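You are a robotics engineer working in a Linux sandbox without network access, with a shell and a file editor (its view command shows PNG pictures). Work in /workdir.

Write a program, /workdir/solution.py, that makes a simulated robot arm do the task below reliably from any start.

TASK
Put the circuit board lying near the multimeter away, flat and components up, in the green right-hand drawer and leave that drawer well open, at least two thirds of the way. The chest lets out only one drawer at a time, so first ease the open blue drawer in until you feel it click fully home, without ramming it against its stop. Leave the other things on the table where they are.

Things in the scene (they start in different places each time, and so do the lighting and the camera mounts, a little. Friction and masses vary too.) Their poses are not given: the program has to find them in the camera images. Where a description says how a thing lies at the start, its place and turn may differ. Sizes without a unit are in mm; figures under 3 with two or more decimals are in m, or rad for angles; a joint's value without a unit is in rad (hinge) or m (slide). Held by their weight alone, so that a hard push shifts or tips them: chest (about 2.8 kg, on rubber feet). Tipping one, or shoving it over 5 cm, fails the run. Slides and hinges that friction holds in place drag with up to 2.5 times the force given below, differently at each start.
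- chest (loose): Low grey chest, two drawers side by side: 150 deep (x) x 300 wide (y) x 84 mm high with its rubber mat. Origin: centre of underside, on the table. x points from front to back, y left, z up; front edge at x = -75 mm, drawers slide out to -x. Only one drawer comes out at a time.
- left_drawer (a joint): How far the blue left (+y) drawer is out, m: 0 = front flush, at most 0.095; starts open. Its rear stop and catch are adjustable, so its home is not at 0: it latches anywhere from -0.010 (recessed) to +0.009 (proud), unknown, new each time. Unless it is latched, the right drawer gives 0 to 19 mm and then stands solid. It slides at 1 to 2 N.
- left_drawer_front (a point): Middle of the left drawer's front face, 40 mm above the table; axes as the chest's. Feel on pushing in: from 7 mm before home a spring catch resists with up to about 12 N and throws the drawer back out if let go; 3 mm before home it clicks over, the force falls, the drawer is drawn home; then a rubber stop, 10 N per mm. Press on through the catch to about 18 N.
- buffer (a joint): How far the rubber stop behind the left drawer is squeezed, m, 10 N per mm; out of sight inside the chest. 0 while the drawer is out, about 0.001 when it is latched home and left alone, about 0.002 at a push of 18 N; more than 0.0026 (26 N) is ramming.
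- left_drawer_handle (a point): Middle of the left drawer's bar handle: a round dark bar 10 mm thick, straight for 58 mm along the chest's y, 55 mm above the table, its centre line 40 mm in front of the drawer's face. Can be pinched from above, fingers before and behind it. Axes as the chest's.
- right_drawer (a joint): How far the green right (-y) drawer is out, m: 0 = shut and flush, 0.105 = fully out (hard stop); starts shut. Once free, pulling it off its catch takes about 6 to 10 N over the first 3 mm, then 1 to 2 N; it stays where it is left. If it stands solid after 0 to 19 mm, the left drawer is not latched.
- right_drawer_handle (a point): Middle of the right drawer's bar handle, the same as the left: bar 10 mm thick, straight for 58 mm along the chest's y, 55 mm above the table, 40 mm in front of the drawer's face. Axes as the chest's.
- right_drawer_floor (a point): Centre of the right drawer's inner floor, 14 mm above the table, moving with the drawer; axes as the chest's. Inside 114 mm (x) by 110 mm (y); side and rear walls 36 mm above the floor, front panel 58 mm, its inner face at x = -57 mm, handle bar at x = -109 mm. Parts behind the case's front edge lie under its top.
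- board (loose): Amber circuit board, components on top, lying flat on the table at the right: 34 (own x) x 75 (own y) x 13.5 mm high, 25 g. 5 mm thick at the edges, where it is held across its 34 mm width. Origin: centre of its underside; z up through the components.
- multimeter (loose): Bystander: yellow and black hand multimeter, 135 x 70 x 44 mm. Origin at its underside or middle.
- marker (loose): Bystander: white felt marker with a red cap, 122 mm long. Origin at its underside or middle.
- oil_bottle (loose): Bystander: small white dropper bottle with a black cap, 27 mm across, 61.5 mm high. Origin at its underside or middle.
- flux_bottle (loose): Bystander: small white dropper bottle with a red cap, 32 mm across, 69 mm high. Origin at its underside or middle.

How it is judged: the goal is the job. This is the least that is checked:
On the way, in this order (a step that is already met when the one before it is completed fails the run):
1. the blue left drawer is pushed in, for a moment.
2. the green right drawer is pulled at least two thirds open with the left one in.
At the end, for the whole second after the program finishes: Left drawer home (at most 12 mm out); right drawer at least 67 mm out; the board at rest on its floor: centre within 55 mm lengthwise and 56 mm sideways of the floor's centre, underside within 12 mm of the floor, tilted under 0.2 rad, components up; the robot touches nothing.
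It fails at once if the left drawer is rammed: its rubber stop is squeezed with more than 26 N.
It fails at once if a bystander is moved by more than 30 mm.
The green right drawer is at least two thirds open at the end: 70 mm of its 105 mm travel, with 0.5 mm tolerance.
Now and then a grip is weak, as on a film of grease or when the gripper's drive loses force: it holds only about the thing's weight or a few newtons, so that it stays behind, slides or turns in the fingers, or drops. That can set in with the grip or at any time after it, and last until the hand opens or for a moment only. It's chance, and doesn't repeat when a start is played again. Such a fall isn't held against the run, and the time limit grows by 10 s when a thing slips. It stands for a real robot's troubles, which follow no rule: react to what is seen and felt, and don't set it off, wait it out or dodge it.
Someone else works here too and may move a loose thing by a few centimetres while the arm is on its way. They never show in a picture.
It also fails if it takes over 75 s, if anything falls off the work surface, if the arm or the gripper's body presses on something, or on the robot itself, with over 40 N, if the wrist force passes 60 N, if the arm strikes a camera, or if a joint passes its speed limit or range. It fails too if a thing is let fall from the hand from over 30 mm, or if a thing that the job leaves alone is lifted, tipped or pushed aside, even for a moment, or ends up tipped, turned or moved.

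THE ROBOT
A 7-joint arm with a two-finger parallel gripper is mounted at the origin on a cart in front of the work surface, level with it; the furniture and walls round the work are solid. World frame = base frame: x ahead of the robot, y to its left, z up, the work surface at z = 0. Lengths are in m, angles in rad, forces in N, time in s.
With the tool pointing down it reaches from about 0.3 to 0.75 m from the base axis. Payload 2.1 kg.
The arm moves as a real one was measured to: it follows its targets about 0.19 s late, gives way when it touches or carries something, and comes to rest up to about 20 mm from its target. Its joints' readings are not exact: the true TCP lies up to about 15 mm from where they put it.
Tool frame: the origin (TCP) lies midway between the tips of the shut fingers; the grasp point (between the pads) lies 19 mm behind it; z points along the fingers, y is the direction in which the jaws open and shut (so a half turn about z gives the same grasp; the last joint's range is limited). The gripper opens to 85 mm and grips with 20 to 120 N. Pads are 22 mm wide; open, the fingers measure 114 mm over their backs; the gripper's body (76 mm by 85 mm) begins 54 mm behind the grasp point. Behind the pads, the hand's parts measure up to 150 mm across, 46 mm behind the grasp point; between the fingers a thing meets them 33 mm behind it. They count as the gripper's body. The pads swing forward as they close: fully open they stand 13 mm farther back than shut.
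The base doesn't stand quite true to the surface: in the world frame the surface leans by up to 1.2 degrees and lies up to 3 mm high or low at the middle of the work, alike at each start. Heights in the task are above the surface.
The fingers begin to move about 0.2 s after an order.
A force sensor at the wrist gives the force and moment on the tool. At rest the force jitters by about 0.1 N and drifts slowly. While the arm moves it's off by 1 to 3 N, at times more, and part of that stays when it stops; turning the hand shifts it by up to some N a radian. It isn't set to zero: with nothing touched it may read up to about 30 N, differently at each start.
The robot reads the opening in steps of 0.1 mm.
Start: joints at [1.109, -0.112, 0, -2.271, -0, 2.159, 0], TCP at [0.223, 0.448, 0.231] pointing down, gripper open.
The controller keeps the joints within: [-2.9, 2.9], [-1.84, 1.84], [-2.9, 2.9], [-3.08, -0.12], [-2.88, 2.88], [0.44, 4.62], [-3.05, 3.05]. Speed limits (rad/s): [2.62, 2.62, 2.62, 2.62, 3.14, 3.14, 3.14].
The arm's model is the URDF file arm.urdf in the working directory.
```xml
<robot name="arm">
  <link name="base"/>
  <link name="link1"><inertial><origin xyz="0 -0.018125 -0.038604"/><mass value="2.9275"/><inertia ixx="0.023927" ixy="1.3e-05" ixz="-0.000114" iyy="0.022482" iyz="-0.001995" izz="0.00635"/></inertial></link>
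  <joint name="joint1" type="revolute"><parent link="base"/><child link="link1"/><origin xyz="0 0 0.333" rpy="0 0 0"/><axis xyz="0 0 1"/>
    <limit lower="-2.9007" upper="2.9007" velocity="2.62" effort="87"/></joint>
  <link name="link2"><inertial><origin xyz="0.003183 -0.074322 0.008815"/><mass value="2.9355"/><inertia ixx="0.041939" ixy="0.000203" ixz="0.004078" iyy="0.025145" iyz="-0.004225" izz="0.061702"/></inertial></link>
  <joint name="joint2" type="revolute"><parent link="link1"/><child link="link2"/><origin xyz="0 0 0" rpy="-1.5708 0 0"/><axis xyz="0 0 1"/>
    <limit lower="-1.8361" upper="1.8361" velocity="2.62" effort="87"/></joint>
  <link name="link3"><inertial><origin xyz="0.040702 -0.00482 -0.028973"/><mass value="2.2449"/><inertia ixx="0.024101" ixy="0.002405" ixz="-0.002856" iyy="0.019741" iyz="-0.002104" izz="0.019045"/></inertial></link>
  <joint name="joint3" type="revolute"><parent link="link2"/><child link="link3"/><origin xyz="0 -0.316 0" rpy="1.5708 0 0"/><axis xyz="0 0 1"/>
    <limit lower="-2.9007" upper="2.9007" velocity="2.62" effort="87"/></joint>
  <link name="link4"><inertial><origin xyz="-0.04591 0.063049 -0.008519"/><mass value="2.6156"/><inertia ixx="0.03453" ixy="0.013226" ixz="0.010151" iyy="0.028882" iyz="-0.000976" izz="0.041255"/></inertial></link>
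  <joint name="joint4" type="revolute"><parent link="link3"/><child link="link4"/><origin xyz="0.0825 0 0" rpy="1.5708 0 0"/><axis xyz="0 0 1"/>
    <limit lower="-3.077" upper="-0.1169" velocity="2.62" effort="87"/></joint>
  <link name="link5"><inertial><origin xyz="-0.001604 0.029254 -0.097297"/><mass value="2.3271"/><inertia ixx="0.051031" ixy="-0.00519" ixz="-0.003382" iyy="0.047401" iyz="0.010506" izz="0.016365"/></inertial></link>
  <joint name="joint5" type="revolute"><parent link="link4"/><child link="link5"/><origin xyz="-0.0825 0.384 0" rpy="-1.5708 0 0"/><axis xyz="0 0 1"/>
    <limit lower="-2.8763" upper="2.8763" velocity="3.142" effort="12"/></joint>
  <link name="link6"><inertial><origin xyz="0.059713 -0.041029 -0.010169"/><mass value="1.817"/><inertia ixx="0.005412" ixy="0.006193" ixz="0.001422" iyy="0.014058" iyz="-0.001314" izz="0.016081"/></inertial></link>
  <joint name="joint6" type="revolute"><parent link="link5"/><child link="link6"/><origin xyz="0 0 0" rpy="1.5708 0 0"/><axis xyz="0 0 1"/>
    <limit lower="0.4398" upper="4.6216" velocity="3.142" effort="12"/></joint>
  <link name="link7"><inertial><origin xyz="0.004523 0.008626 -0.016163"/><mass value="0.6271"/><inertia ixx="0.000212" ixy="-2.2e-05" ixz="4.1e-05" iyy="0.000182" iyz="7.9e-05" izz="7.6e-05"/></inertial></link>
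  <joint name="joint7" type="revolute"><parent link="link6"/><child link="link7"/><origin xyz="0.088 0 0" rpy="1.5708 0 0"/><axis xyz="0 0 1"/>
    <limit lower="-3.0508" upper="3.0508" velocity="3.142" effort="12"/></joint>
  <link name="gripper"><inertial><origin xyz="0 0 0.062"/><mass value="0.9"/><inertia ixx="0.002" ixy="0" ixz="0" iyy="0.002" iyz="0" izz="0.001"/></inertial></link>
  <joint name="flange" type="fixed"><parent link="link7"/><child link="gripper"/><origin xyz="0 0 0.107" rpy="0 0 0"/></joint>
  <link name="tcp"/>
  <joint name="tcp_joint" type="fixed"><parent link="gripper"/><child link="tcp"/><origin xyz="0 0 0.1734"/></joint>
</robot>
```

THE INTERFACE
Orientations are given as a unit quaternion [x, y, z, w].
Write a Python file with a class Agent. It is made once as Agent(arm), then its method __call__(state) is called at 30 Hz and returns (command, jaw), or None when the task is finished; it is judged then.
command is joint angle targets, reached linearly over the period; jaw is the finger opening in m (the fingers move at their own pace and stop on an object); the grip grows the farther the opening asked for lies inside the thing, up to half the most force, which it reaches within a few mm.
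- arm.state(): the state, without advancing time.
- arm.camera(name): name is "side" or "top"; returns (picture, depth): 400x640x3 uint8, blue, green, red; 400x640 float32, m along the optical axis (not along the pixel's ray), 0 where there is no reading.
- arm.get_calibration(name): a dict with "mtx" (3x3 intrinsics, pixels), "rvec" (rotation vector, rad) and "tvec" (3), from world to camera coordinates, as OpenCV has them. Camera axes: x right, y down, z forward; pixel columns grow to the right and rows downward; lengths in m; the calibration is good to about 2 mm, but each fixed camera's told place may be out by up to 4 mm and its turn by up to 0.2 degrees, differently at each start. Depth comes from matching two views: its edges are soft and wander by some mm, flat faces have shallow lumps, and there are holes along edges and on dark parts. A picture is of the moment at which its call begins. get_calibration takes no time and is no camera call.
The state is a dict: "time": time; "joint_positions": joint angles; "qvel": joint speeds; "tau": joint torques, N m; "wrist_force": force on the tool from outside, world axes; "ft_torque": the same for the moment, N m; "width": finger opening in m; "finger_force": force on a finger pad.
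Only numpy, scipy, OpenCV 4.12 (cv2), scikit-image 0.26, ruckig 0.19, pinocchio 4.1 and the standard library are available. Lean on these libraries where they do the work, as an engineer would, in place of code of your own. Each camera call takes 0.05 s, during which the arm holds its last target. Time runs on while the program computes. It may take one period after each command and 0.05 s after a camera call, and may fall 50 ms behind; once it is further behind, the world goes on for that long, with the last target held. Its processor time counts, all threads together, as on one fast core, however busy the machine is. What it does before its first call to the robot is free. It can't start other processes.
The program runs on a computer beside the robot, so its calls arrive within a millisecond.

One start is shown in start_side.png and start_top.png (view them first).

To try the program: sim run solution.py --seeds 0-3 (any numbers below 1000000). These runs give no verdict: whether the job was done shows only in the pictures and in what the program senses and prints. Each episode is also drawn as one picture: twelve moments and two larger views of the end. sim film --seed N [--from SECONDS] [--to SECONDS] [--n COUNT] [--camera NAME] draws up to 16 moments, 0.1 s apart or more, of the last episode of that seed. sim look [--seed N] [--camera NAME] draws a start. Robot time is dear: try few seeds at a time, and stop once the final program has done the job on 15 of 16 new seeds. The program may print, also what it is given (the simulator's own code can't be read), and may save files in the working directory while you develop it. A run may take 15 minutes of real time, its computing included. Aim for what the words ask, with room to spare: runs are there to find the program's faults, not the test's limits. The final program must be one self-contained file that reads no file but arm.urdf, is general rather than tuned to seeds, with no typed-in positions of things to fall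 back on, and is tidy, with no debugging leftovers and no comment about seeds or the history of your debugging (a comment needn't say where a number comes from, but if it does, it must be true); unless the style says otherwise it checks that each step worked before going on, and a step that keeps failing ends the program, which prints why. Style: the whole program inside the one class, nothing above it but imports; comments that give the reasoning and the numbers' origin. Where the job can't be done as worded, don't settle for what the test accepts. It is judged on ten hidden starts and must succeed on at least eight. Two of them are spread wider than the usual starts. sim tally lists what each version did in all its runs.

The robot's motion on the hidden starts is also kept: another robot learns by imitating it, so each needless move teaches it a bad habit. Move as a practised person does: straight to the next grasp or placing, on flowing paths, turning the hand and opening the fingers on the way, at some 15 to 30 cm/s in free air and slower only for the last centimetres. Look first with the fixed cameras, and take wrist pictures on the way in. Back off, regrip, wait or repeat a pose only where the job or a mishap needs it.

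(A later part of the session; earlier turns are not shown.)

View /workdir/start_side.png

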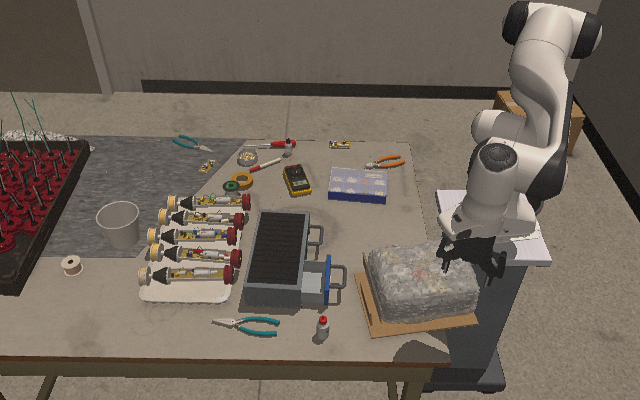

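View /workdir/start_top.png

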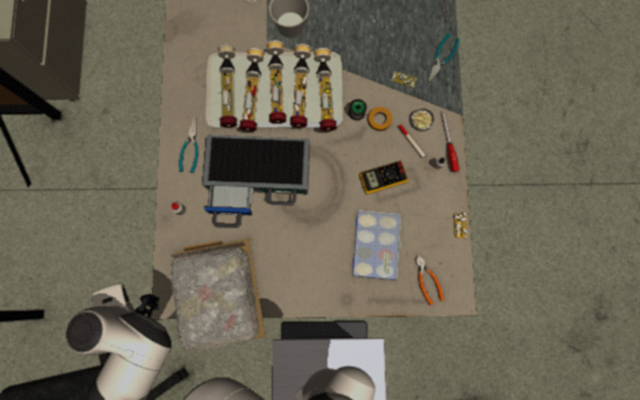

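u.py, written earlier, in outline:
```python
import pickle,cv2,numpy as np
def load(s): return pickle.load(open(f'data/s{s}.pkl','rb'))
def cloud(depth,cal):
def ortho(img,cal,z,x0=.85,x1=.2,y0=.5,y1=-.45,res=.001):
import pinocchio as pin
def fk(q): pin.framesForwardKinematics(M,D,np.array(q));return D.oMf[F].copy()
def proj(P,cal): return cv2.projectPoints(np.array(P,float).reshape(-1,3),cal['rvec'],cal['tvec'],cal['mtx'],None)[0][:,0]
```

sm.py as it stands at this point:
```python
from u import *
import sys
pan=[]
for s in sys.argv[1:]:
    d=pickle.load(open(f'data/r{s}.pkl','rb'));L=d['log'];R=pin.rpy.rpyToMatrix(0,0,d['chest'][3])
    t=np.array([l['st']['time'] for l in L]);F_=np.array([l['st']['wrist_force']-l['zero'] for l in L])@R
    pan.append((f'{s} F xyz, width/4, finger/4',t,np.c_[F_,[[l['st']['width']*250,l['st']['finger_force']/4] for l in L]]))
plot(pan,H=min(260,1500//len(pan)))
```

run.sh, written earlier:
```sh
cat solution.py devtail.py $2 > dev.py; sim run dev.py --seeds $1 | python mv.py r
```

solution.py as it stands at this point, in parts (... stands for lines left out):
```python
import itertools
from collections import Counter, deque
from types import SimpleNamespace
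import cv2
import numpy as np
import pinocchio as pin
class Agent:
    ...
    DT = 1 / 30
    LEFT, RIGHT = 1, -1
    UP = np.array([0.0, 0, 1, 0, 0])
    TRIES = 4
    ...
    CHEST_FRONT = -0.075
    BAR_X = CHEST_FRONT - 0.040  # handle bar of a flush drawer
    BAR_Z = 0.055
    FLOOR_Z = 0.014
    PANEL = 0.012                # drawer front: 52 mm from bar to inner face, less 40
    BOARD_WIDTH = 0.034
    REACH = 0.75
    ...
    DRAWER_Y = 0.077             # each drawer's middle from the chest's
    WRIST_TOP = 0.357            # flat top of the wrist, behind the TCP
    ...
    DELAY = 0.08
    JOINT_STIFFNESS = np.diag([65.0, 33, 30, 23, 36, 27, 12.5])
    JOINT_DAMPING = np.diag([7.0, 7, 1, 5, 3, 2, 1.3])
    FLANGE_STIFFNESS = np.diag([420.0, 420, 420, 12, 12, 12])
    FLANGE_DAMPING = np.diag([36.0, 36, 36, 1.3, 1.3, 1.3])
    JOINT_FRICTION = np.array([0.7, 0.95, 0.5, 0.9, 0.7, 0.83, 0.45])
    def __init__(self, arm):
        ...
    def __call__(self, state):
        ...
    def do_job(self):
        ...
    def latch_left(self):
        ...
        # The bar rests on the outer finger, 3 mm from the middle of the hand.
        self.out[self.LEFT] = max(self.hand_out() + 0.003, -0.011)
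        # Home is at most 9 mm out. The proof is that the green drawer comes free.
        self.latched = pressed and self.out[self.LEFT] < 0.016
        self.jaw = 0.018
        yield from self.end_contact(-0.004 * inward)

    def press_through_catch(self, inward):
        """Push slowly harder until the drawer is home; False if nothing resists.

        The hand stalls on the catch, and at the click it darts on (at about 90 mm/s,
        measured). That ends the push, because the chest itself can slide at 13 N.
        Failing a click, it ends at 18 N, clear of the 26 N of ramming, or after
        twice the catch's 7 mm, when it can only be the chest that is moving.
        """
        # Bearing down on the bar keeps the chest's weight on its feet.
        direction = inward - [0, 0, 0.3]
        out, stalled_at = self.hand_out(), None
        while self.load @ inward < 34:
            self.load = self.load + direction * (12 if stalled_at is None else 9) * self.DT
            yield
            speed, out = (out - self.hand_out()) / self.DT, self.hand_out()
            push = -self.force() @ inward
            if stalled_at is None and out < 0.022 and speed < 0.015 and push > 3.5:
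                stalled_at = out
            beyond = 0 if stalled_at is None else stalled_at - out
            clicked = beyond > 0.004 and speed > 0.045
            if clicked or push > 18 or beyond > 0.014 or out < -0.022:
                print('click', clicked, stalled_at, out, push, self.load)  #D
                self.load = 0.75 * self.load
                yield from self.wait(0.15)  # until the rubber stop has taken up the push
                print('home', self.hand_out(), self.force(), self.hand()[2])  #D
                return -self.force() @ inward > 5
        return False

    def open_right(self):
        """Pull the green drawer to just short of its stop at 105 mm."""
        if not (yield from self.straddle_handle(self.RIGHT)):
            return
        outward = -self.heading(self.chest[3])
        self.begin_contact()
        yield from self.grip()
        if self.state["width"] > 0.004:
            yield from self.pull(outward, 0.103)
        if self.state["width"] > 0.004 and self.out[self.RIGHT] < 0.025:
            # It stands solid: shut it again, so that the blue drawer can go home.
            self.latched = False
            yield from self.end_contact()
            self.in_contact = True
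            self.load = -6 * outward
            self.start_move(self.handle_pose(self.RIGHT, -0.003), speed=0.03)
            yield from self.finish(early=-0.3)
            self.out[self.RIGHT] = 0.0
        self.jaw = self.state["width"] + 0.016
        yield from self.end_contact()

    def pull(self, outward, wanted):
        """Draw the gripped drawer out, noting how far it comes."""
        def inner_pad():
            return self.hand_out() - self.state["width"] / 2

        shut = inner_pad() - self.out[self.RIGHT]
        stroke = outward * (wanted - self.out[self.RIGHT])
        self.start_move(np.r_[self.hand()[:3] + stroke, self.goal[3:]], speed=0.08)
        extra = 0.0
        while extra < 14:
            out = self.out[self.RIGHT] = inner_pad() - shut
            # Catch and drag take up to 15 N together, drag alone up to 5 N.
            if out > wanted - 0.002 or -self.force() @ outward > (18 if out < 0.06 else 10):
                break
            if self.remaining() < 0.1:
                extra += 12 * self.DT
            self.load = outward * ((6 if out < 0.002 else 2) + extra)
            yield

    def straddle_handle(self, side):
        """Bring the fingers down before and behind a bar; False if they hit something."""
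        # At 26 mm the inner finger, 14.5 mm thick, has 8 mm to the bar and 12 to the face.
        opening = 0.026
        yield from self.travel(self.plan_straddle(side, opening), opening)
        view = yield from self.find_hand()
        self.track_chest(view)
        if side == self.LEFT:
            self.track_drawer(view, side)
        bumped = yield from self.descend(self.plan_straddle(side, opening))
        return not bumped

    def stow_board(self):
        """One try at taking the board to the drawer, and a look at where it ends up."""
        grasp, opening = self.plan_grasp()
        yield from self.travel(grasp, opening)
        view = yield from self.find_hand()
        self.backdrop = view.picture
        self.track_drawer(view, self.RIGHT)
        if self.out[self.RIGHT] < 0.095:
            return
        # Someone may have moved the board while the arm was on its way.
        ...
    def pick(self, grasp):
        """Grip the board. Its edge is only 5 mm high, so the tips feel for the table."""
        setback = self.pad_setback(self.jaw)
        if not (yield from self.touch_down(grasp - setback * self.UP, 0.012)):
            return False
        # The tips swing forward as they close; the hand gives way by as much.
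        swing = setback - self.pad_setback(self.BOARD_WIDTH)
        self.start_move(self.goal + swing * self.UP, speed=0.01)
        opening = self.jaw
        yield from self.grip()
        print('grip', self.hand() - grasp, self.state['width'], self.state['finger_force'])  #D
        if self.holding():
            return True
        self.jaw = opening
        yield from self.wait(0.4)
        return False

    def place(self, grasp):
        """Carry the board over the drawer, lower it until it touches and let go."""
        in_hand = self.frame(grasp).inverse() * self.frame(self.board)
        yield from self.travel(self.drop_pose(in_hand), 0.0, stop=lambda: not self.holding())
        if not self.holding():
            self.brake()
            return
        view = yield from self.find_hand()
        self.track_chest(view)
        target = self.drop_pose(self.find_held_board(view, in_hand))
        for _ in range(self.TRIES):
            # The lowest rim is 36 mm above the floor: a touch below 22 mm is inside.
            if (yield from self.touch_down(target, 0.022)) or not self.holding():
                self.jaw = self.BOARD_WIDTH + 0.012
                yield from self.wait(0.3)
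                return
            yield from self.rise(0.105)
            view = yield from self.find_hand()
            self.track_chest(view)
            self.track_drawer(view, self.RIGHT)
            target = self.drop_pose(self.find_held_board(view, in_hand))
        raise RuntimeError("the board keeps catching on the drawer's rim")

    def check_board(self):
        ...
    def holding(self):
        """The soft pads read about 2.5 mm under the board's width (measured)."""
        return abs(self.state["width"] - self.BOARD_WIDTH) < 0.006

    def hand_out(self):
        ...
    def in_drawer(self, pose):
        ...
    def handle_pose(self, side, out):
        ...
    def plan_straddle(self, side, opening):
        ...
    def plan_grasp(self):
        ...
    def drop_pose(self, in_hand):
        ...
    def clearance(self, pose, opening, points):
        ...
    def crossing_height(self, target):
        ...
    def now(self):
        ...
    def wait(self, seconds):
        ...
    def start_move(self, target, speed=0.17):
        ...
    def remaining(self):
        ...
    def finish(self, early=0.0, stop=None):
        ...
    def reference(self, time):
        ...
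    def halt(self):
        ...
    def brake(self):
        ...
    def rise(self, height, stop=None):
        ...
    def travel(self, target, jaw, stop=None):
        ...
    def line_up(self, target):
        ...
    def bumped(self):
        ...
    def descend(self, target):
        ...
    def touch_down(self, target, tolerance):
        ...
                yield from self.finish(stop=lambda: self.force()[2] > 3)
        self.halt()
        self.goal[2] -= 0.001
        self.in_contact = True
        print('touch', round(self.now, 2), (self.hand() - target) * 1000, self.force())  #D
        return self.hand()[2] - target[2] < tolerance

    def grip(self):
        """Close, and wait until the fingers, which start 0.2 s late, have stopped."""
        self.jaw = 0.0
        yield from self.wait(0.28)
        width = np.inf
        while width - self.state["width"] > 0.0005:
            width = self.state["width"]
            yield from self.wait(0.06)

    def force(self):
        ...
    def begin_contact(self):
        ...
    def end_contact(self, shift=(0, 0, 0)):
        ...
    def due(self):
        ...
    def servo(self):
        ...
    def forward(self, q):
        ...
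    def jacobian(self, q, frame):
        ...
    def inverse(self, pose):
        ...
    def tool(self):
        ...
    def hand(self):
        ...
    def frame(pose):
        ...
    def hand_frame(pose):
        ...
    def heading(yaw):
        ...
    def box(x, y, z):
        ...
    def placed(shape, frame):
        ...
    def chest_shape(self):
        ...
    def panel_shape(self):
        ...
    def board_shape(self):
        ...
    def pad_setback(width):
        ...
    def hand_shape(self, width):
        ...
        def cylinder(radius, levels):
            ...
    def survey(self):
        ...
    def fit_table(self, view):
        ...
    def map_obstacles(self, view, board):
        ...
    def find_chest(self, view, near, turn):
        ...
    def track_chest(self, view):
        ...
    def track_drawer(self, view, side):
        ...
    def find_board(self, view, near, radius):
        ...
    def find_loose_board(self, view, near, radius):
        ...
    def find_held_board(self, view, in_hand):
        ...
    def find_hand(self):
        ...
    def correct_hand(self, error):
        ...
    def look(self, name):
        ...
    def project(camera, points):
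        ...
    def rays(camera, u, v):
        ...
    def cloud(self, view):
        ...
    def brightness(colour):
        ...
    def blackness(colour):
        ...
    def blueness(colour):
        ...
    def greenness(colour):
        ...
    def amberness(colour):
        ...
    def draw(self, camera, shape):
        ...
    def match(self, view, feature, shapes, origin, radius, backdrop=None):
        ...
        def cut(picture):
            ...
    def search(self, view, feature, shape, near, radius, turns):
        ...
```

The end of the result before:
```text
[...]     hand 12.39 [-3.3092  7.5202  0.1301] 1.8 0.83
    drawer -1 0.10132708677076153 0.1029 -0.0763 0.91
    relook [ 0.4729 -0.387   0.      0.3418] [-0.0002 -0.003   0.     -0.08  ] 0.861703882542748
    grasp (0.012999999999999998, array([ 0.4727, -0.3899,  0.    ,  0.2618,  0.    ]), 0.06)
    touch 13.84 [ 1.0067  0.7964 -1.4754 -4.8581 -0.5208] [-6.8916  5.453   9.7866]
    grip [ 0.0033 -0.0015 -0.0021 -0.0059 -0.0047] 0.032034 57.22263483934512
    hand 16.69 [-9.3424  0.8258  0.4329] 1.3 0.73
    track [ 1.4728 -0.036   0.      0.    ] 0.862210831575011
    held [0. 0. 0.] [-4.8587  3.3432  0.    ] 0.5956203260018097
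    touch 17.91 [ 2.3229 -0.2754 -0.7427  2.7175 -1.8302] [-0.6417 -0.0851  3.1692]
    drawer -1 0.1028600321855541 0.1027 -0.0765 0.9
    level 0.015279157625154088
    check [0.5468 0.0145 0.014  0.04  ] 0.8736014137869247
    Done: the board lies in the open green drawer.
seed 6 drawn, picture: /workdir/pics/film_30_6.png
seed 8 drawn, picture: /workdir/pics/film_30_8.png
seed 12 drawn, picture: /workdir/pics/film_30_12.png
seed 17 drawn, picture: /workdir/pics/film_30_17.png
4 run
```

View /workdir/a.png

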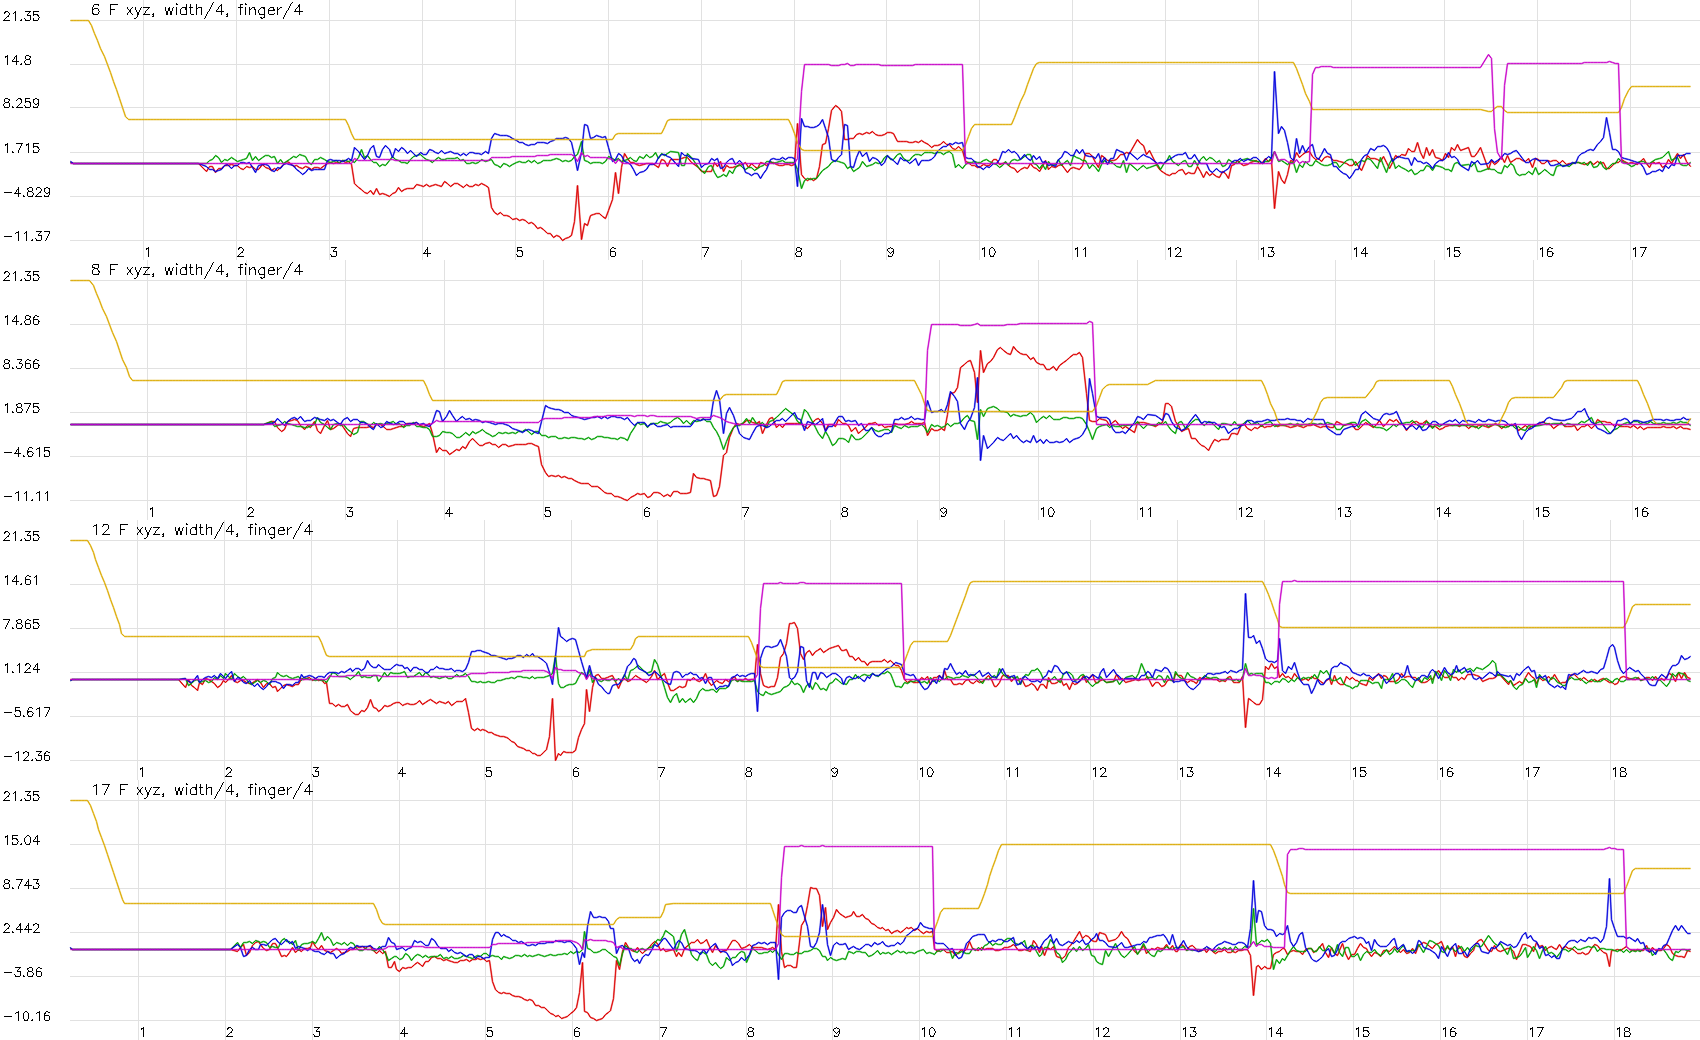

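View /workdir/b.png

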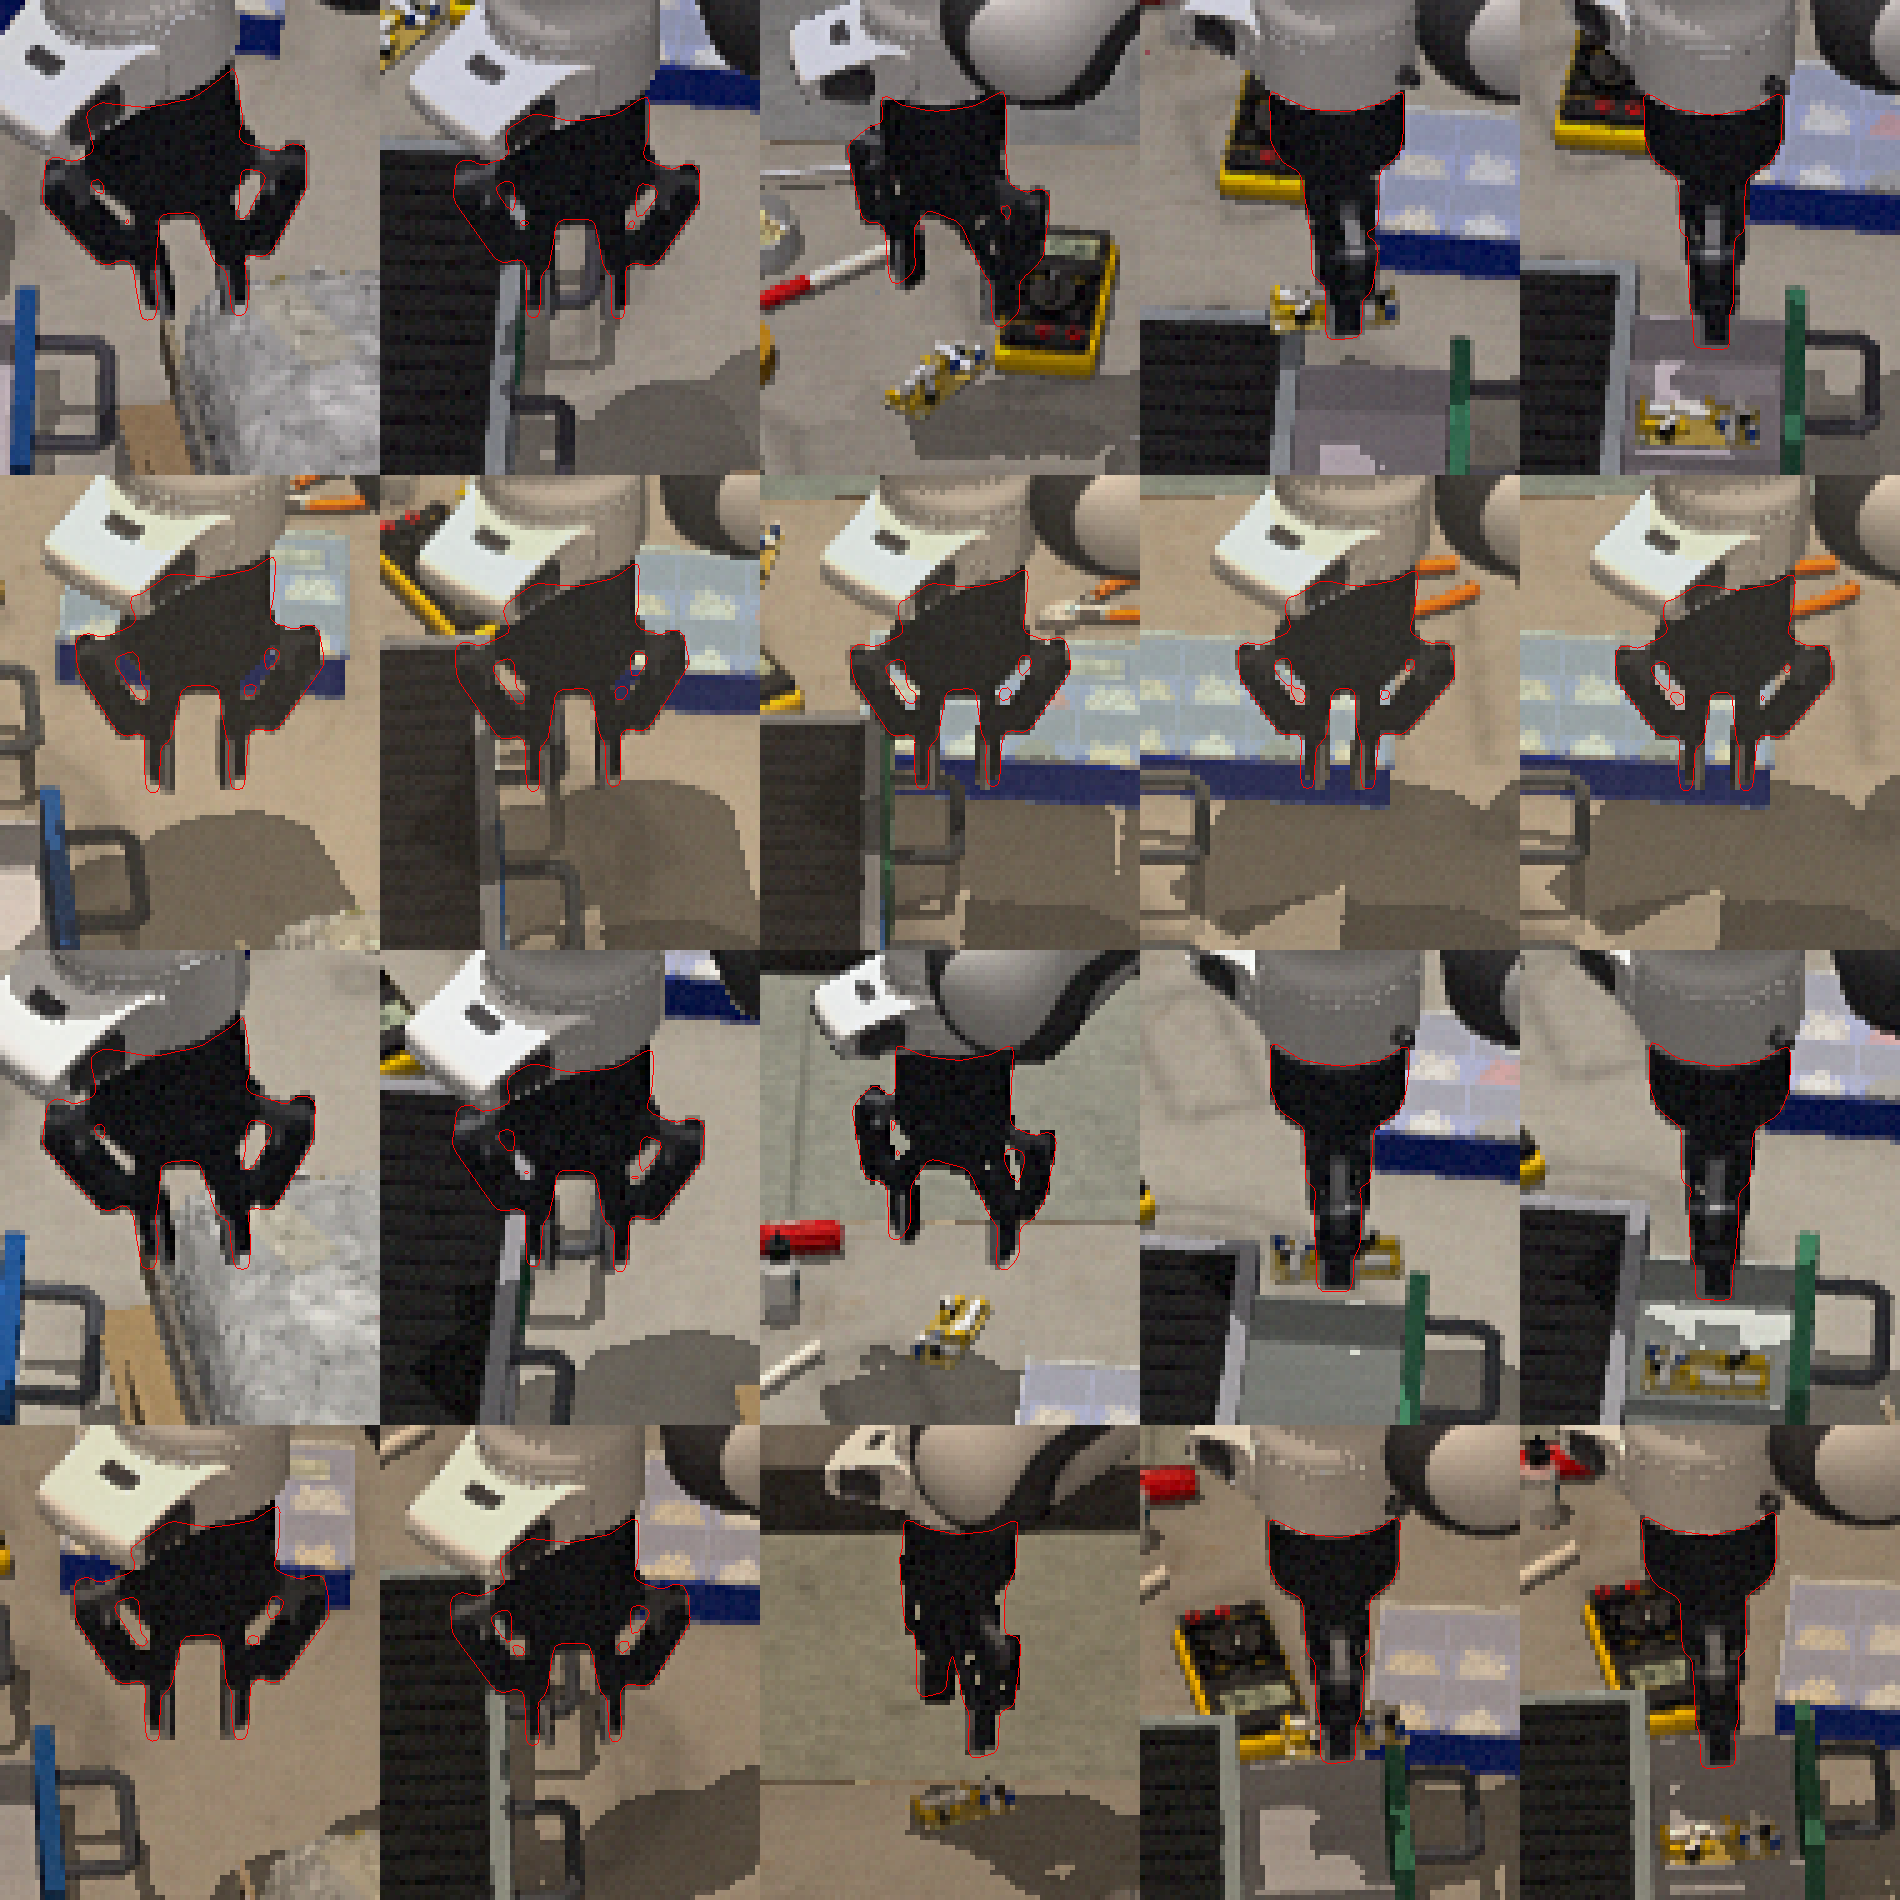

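```bash
cd /workdir; python - <<'E'
from u import *
for s,rs in((6,((13.1,13.9),(15.2,15.9))),(12,((13.7,14.4),))):
  L=pickle.load(open(f'data/r{s}.pkl','rb'))['log']
  for l in L:
    st=l['st']
    if any(a<st['time']<b for a,b in rs):print(s,'%.2f'%st['time'],(l['hand']*1e3).round(1),round(st['width']*1e3,2),round(st['finger_force'],1),(st['wrist_force']-l['zero']).round(1))
E
sim film --seed 6 --from 15.3 --to 16.2 --n 4 --camera side; sim tally
```

```text
6 13.11 [ 664.1 -159.8   -2.5 1232.     0.2] 59.96 0.0 [0.3 0.2 1. ]
6 13.14 [ 664.1 -159.7   -3.4 1231.6    0.1] 59.96 0.0 [0.7 0.9 0.7]
6 13.18 [ 664.4 -159.8   -4.1 1231.5   -0.7] 59.96 7.2 [-6.6  2.  13.7]
6 13.21 [ 664.6 -159.8   -3.9 1231.2   -1.1] 59.96 1.6 [-1.2  0.4  4.4]
6 13.24 [ 664.6 -159.7   -3.9 1231.    -1.1] 59.96 2.5 [-2.4  0.5  5.5]
6 13.28 [ 664.6 -159.7   -3.9 1230.8   -1.1] 59.96 2.2 [-3.   0.2  5. ]
6 13.31 [ 664.8 -159.7   -3.8 1230.8   -1.3] 59.96 1.2 [-1.6 -0.   3.2]
6 13.34 [ 664.9 -159.7   -3.7 1230.7   -1.6] 59.96 0.2 [0.4 0.1 0.9]
6 13.38 [ 665.  -159.7   -3.6 1230.5   -1.8] 59.96 0.0 [0.3 0.2 0.5]
6 13.41 [ 665.6 -159.8   -3.2 1230.5   -3.5] 56.54 2.2 [ 1.7 -1.3  3.7]
6 13.44 [ 666.8 -160.1   -2.2 1230.5   -5.9] 51.76 0.2 [ 0.8 -0.1  1.5]
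6 13.47 [ 667.5 -160.2   -1.5 1230.6   -7.5] 46.85 1.2 [ 1.4 -0.7  2.7]
6 13.51 [ 668.3 -160.4   -0.8 1230.6   -9.1] 41.84 0.6 [1.6 0.2 1.7]
6 13.54 [ 668.6 -160.4   -0.2 1230.7  -10. ] 36.82 1.0 [ 1.8 -0.3  2.6]
6 13.57 [ 669.  -160.5    0.4 1230.7  -11. ] 32.38 53.1 [ 1.  -0.3  2.8]
6 13.61 [ 668.7 -160.4    0.8 1230.7   -9.8] 31.92 57.3 [0.6 0.4 1.1]
6 13.64 [ 668.1 -160.1    0.7 1230.8   -7.3] 31.92 57.3 [0.8 0.2 0.5]
6 13.68 [ 667.9 -160.     0.6 1230.9   -6.5] 31.92 57.6 [ 0.3 -0.1  1.3]
6 13.71 [ 667.7 -160.     0.6 1230.9   -6. ] 31.92 57.9 [ 0.9 -0.2  2.3]
6 13.74 [ 667.8 -160.     0.6 1230.9   -6. ] 31.92 57.6 [ 1.  -0.3  1.4]
6 13.78 [ 667.8 -160.     0.7 1230.9   -6.2] 31.92 57.6 [ 0.9 -0.2  1.3]
6 13.81 [ 667.7 -160.     1.  1230.9   -5.8] 31.92 57.3 [ 0.5  0.1 -0.4]
6 13.84 [ 667.5 -159.9    1.8 1230.9   -4.6] 31.92 57.3 [ 0.5  0.1 -0.5]
6 13.88 [ 667.3 -159.7    3.5 1231.    -3.5] 31.92 57.3 [ 0.3 -0.5 -1. ]
6 15.26 [552.8  38.6 106.1 289.9   0.9] 31.92 57.3 [ 2.3 -0.1 -1. ]
6 15.29 [548.5  45.7 106.3 258.    1.1] 31.92 57.3 [ 1.1 -0.5  0.3]
6 15.32 [544.6  51.9 106.6 233.2   1.2] 31.92 57.3 [1.1 0.1 0. ]
6 15.36 [541.   57.4 106.8 206.1   1.3] 31.92 57.3 [ 1.6 -1.2  0.5]
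6 15.39 [537.5  54.2 106.9 171.1   1.3] 31.92 57.3 [ 2.4 -1.2 -0.1]
6 15.47 [529.5  66.9 106.9  94.3   1.3] 31.01 65.1 [-0.9 -0.7 -0. ]
6 15.51 [526.7  71.6 106.8  72.2   1.4] 31.01 62.7 [ 0.4 -0.9  0.6]
6 15.54 [524.2  75.9 106.8  55.7   1.6] 32.95 20.6 [-0.1 -0.8  0.1]
6 15.57 [521.9  79.9 106.6  40.1   1.6] 33.74 6.6 [ 0.1 -1.4  0.4]
6 15.61 [519.7  83.9 106.2  22.8   1.7] 33.86 2.6 [ 1.  -1.4  0.9]
6 15.64 [517.5  87.9 105.1   7.6   1.6] 31.35 46.5 [ 0.2 -0.3  1.5]
6 15.68 [515.5  91.6 103.3  -4.6   1.4] 30.21 59.5 [ 1.1 -0.5  1.3]
6 15.71 [513.7  94.7 100.8 -13.8   1.2] 30.1 59.3 [ 0.2 -0.1  1.5]
6 15.74 [512.3  97.1  97.5 -20.3   0.9] 30.1 59.3 [ 0.5 -0.3  1.8]
6 15.78 [511.4  98.8  93.4 -24.2   0.6] 30.1 59.3 [ 0.7 -1.5  1.9]
6 15.81 [510.7 100.1  88.6 -26.2   0.3] 30.1 59.3 [ 0.7 -1.7  1.4]
6 15.84 [510.4 100.9  83.  -26.8   0. ] 30.1 59.3 [ 0.5 -1.6  0.7]
6 15.88 [510.4 101.4  77.  -26.4  -0.3] 30.1 59.3 [ 0.3 -1.7  0.2]
12 13.72 [ 556.5 -289.4   -3.6 1127.8    0.3] 59.96 0.0 [-0.5 -0.3  1.3]
12 13.75 [ 556.6 -289.2   -4.5 1127.8    0.1] 59.96 0.0 [0.4 0.1 1.5]
12 13.78 [ 556.9 -289.3   -5.  1127.8   -0.8] 59.96 6.5 [-7.1  2.9 13.2]
12 13.82 [ 557.  -289.4   -4.8 1127.7   -1.1] 59.96 2.4 [-3.   0.9  6.5]
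12 13.85 [ 557.  -289.3   -4.8 1127.6   -1.1] 59.96 2.4 [-3.2  1.1  6.4]
12 13.88 [ 557.  -289.3   -4.8 1127.4   -1.1] 59.96 2.7 [-3.4  1.   6.7]
12 13.92 [ 557.  -289.4   -4.7 1127.4   -1.3] 59.96 2.1 [-3.7  1.1  5.5]
12 13.95 [ 557.1 -289.4   -4.7 1127.4   -1.3] 59.96 2.2 [-3.8  1.1  5.9]
12 13.98 [ 557.1 -289.4   -4.7 1127.4   -1.3] 59.96 1.7 [-3.   1.   4.7]
12 14.02 [ 558.  -289.9   -4.1 1127.4   -3.9] 56.54 1.0 [ 1.9 -0.6  3.2]
12 14.05 [ 559.2 -290.4   -3.2 1127.4   -6.3] 51.76 0.5 [ 1.5 -0.6  2.7]
12 14.08 [ 560.1 -290.8   -2.4 1127.5   -8.2] 46.85 1.0 [ 2.4 -0.9  2.7]
12 14.12 [ 560.8 -291.1   -1.7 1127.6   -9.8] 41.84 0.7 [ 1.7 -0.5  2.6]
12 14.15 [ 561.3 -291.2   -1.1 1127.7  -10.9] 36.82 1.0 [ 1.9 -0.5  2.9]
12 14.18 [ 561.6 -291.3   -0.5 1127.9  -11.8] 32.15 45.6 [ 0.3 -0.4  6.2]
12 14.22 [ 561.4 -291.2    0.1 1127.8  -10.9] 31.58 59.8 [0.9 0.  1.4]
12 14.25 [ 560.8 -290.8    0.1 1127.9   -8.2] 31.58 59.7 [ 0.3 -0.1  0.9]
12 14.28 [ 560.2 -290.4   -0.2 1127.9   -5.8] 31.58 60.2 [ 0.4 -0.4  1.9]
12 14.32 [ 560.1 -290.3   -0.2 1127.9   -5.3] 31.58 59.8 [-0.  -0.   1.5]
12 14.35 [ 560.  -290.3   -0.2 1128.    -4.7] 31.58 60.3 [ 0.8 -0.4  2.6]
12 14.38 [ 560.  -290.3   -0.1 1128.    -4.9] 31.58 59.8 [0.3 0.3 1. ]
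picture: /workdir/pics/part_0_6.png
version 1, cap.py: 2 runs, on seeds 0-1; peak wrist force 0 N, highest fall 0 mm, largest shift of a thing to be left alone 0 mm
version 2, cap.py: 18 runs, on seeds 2-19; peak wrist force 0 N, highest fall 0 mm, largest shift of a thing to be left alone 0 mm
version 3, ex1.py: 3 runs, on seeds 0-2; peak wrist force 2 N, highest fall 0 mm, largest shift of a thing to be left alone 0 mm
version 4, dev.py: 1 runs, on seeds 0; peak wrist force 19 N, highest fall 0 mm, largest shift of a thing to be left alone 0 mm
version 5, dev.py: 1 runs, on seeds 2; peak wrist force 41 N, highest fall 0 mm, largest shift of a thing to be left alone 0 mm
version 6, dev.py: 1 runs, on seeds 2; peak wrist force 21 N, highest fall 0 mm, largest shift of a thing to be left alone 0 mm
version 7, dev.py: 4 runs, on seeds 6,8,12,17; peak wrist force 13 N, highest fall 0 mm, largest shift of a thing to be left alone 0 mm
The program as it stands hasn't run.
```

```bash
cd /workdir; python - <<'E'
s=open('solution.py').read()
def rep(a,b):
    global s
    assert a in s,a
    s=s.replace(a,b)
i=s.index("    def press_through_catch");j=s.index("    def straddle_handle")
s=s[:i]+'''    def press_through_catch(self, inward):
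        """Push slowly harder until the drawer is home; False if nothing resists.

        The hand stalls on the catch, and at the click it darts on (at about 90 mm/s,
        measured), which ends the push. Failing a click it ends at 18 N, clear of the
        26 N of ramming, or after so long a way that it must be the chest that moves.
        The chest can slide at only 10 N (measured), about what the catch takes, so the
        hand also bears down on the bar to make the feet hold.
        """
        out, height = self.hand_out(), self.hand()[2]
        ahead, down, stalled_at = 0.0, 0.0, None
        while ahead < 34:
            self.load = ahead * inward - [0, 0, down + 0.3 * ahead]
            yield
            speed, out = (out - self.hand_out()) / self.DT, self.hand_out()
            push = -self.force() @ inward
            if stalled_at is None and out < 0.022 and speed < 0.015 and push > 3.5:
                stalled_at = out
            beyond = 0 if stalled_at is None else stalled_at - out
            clicked = beyond > 0.004 and speed > 0.045
            if clicked or push > 18 or beyond > 0.018 or out < -0.026:
                print('click', clicked, stalled_at, out, push, self.load, self.jaw)  #D
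                self.load = 0.75 * self.load
                yield from self.wait(0.15)  # until the rubber stop has taken up the push
                print('home', self.hand_out(), self.force(), self.hand()[2])  #D
                return clicked or push > 7
            # A loose pad passes on only a share of the push. If the chest creeps all
            # the same (the force stays up past the click's place), pinch and bear harder.
            if beyond > 0.006 and push > 7:
                self.jaw = 0.0
            weight = 0.65 * push if self.jaw > 0 else 13
            if out < 0.022 and self.hand()[2] > height - 0.003:
                down = np.clip(down + 3 * (weight - self.force()[2]) * self.DT, 0, 16)
            ahead += (12 if stalled_at is None else 8) * self.DT
        return False

    def open_right(self):
        """Pull the green drawer to just short of its stop at 105 mm."""
        if not (yield from self.straddle_handle(self.RIGHT)):
            return
        outward = -self.heading(self.chest[3])
        self.begin_contact()
        yield from self.grip(0.0)
        start, was_shut = self.hand(), self.out[self.RIGHT] < 0.02
        if self.state["width"] > 0.004:
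            solid = yield from self.pull(outward, 0.103)
            if solid and was_shut and self.out[self.RIGHT] < 0.06:
                print('LOCKED', self.out)  #D
                # Still locked: shut it again, so that the blue drawer can go home.
                self.latched = False
                yield from self.end_contact()
                self.in_contact = True
                self.load = -7 * outward
                self.start_move(start, speed=0.04)
                yield from self.finish(early=-0.2)
                self.out[self.RIGHT] = 0.0
        self.jaw = self.state["width"] + 0.016
        yield from self.end_contact()

    def pull(self, outward, wanted):
        """Draw the gripped drawer out, noting how far it comes; True if it stands solid."""
        def inner_pad():
            return self.hand_out() - self.state["width"] / 2

        shut = inner_pad() - self.out[self.RIGHT]
        stroke = outward * (wanted - self.out[self.RIGHT])
        self.start_move(np.r_[self.hand()[:3] + stroke, self.goal[3:]], speed=0.075)
        extra = 0.0
        while extra < 14:
            out = self.out[self.RIGHT] = inner_pad() - shut
            if out > wanted - 0.002:
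                break
            # Catch and drag take up to 15 N together, drag alone up to 5 N. A steady
            # pull above that means that the whole chest is coming along.
            pulls = (self.zero - np.array(self.forces)) @ outward
            if pulls[-1] > 17 or (out > 0.02 and np.median(pulls) > 7.5):
                return True
            if self.remaining() < 0.1:
                extra += 12 * self.DT
            # Until the catch lets go, pull harder and hold the chest down.
            self.load = 6 * outward - [0, 0, 8] if out < 0.002 else (2 + extra) * outward
            yield
        return False

'''+s[j:]
rep('''        # The tips swing forward as they close; the hand gives way by as much.
        swing = setback - self.pad_setback(self.BOARD_WIDTH)
        self.start_move(self.goal + swing * self.UP, speed=0.01)
        opening = self.jaw
        yield from self.grip()
''','''        # The tips swing forward as they close, so they stay on the table. Full force
        # can squeeze the thin edge out from between them.
        opening = self.jaw
        yield from self.grip(self.BOARD_GRIP)
''')
rep("self.drop_pose(in_hand), 0.0, stop","self.drop_pose(in_hand), self.jaw, stop")
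rep("    def grip(self):","    def grip(self, jaw):");rep('''stopped."""
        self.jaw = 0.0''','''stopped."""
        self.jaw = jaw''')
rep('''        """The soft pads read about 2.5 mm under the board's width (measured)."""
        return abs(self.state["width"] - self.BOARD_WIDTH) < 0.006''','''        """Whether something as wide as the board keeps the fingers from closing."""
        return self.BOARD_GRIP + 0.0007 < self.state["width"] < self.BOARD_WIDTH + 0.005''')
rep("    TRIES = 4\n","    TRIES = 4\n    BOARD_GRIP = 0.031           # opening asked for: 3 mm inside the board\n")
open('solution.py','w').write(s)
E
sh run.sh 6,8 | grep -v -E 'straddle|drawer 1'; python sm.py 6 8
```

View /workdir/a.png

```text
seed 6: ran (19.31 s, 0.16 s of it while the program computed)
  peaks (forces smoothed over 0.04 s; joint_speed as a share of its limit): {'wrist_N': 14.05, 'joint_speed': 0.64}
  printed:
    chest [ 0.6378  0.1774  0.     -0.01  ] [ 0.      0.0064  0.     -0.02  ] 0.9316663230594453 0.8983955640512712
    board [ 0.6599 -0.1525  0.      0.9672] 0.8039239447815905
    hand 1.58 [-6.9875  3.0533 -2.1704] -2.2 0.88
    track [0.2626 0.363  0.     0.    ] 0.8961108759557828
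    click True -0.005372762865017283 -0.011806473007861779 1.9618423856170732 [ 21.1958  -0.424  -10.2648] 0.014
    home -0.015949905573559908 [-9.5449  0.1803  8.0054] 0.04763301128480942
    hand 7.05 [-6.2721  3.4827 -2.268 ] -2.4 0.76
    track [2.4038 0.7001 0.     0.    ] 0.7925924783036672
    grasp (0.012999999999999998, array([ 0.6599, -0.1525,  0.    ,  0.9672,  0.    ]), 0.06)
    hand 12.05 [-3.772   8.2657 -2.4965] -3.0 0.8
    drawer -1 0.1010529197153351 0.1034 -0.0752 0.9
    relook [ 0.6599 -0.1525  0.      0.9672] [ 0.0044 -0.0094  0.      0.3418] 0.6989842750067071
    grasp (0.010899999999999998, array([ 0.6662, -0.1552,  0.    ,  1.309 ,  0.    ]), 0.06)
    touch 13.37 [ 0.6087  0.6988  1.8905  3.589  -0.5965] [-5.7731  0.7648 14.3248]
    grip [ 0.0069 -0.0004  0.0011  0.002  -0.0155] 0.033858 53.53249134439466
    hand 15.55 [-3.7547  0.5891 -2.3405] -1.9 0.75
    track [1.4764 0.6519 0.     0.    ] 0.8828142127945658
    held [-7.  0.  0.] [-1.164  -1.0963  0.    ] 0.6276141348329856
    touch 16.87 [ 1.5378 -0.9291  0.0402  2.82   -1.8271] [-1.7365  0.2093  8.8889]
    drawer -1 0.10343576748722695 0.1036 -0.0747 0.9
    level 0.017489476125553523
    check [0.5191 0.1031 0.014  5.9814] 0.8807194318146072
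    Done: the board lies in the open green drawer.
seed 8: ran (19.85 s, 0.1 s of it while the program computed)
  peaks (forces smoothed over 0.04 s; joint_speed as a share of its limit): {'wrist_N': 17.19, 'joint_speed': 0.49}; upsets: ['board was moved 16 mm at 12.0 s']
  printed:
    chest [0.6417 0.0757 0.     0.06  ] [ 0.0011 -0.0049  0.      0.01  ] 0.903395972116081 0.8697415272381069
    board [ 0.5865 -0.3456  0.      1.269 ] 0.8745673719960346
    hand 2.15 [-10.7698   1.2192  -2.5225] -2.5 0.89
    track [ 0.2158 -0.0262  0.      0.    ] 0.8716506902992482
    click True 0.0014343944999256064 -0.006046777690430674 0.4627422011772378 [ 21.8205   1.4203 -12.8498] 0.014
    home -0.008713287676657605 [-11.1098  -1.4059  10.5693] 0.045563243139213574
    hand 7.35 [-9.5398  4.9293 -0.9637] 0.6 0.74
    track [ 0.8737 -0.1559  0.      0.    ] 0.7421636168573523
    grasp (np.float64(0.010682230465860565), array([ 0.5844, -0.3523,  0.    ,  1.269 ,  0.    ]), 0.06)
    hand 12.52 [-3.5685  9.4037 -0.4091] 0.7 0.85
    drawer -1 0.1013697024053534 0.106 -0.0775 0.77
    relook [ 0.5865 -0.3456  0.      1.269 ] [0.0069 0.0088 0.     0.    ] 0.8166102031751957
    grasp (0.005299999999999998, array([ 0.5892, -0.3502,  0.    ,  1.269 ,  0.    ]), 0.053)
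    touch 13.87 [ 0.5432  0.4865  1.3783  1.459  -0.3682] [-6.515   3.4665  9.963 ]
    grip [ 0.005  -0.0011  0.0008  0.0029 -0.0109] 0.032034 49.7155990482905
    hand 16.32 [-7.4621 -0.4397 -0.4591] -0.6 0.74
    track [0.8105 0.0341 0.     0.    ] 0.8544417050903617
    held [14.  0.  0.] [15.9964  6.2741  0.    ] 0.6456158222242369
    touch 17.5 [ 0.5158 -1.2128  0.7458 -4.0719 -2.0936] [-1.2399 -0.9183  3.5773]
    drawer -1 0.10602168915672384 0.106 -0.0767 0.81
    level 0.02093869369869373
    check [ 0.5286 -0.0072  0.014   0.    ] 0.8623123929209084
    Done: the board lies in the open green drawer.
seed 6 drawn, picture: /workdir/pics/film_32_6.png
seed 8 drawn, picture: /workdir/pics/film_32_8.png
2 run
```

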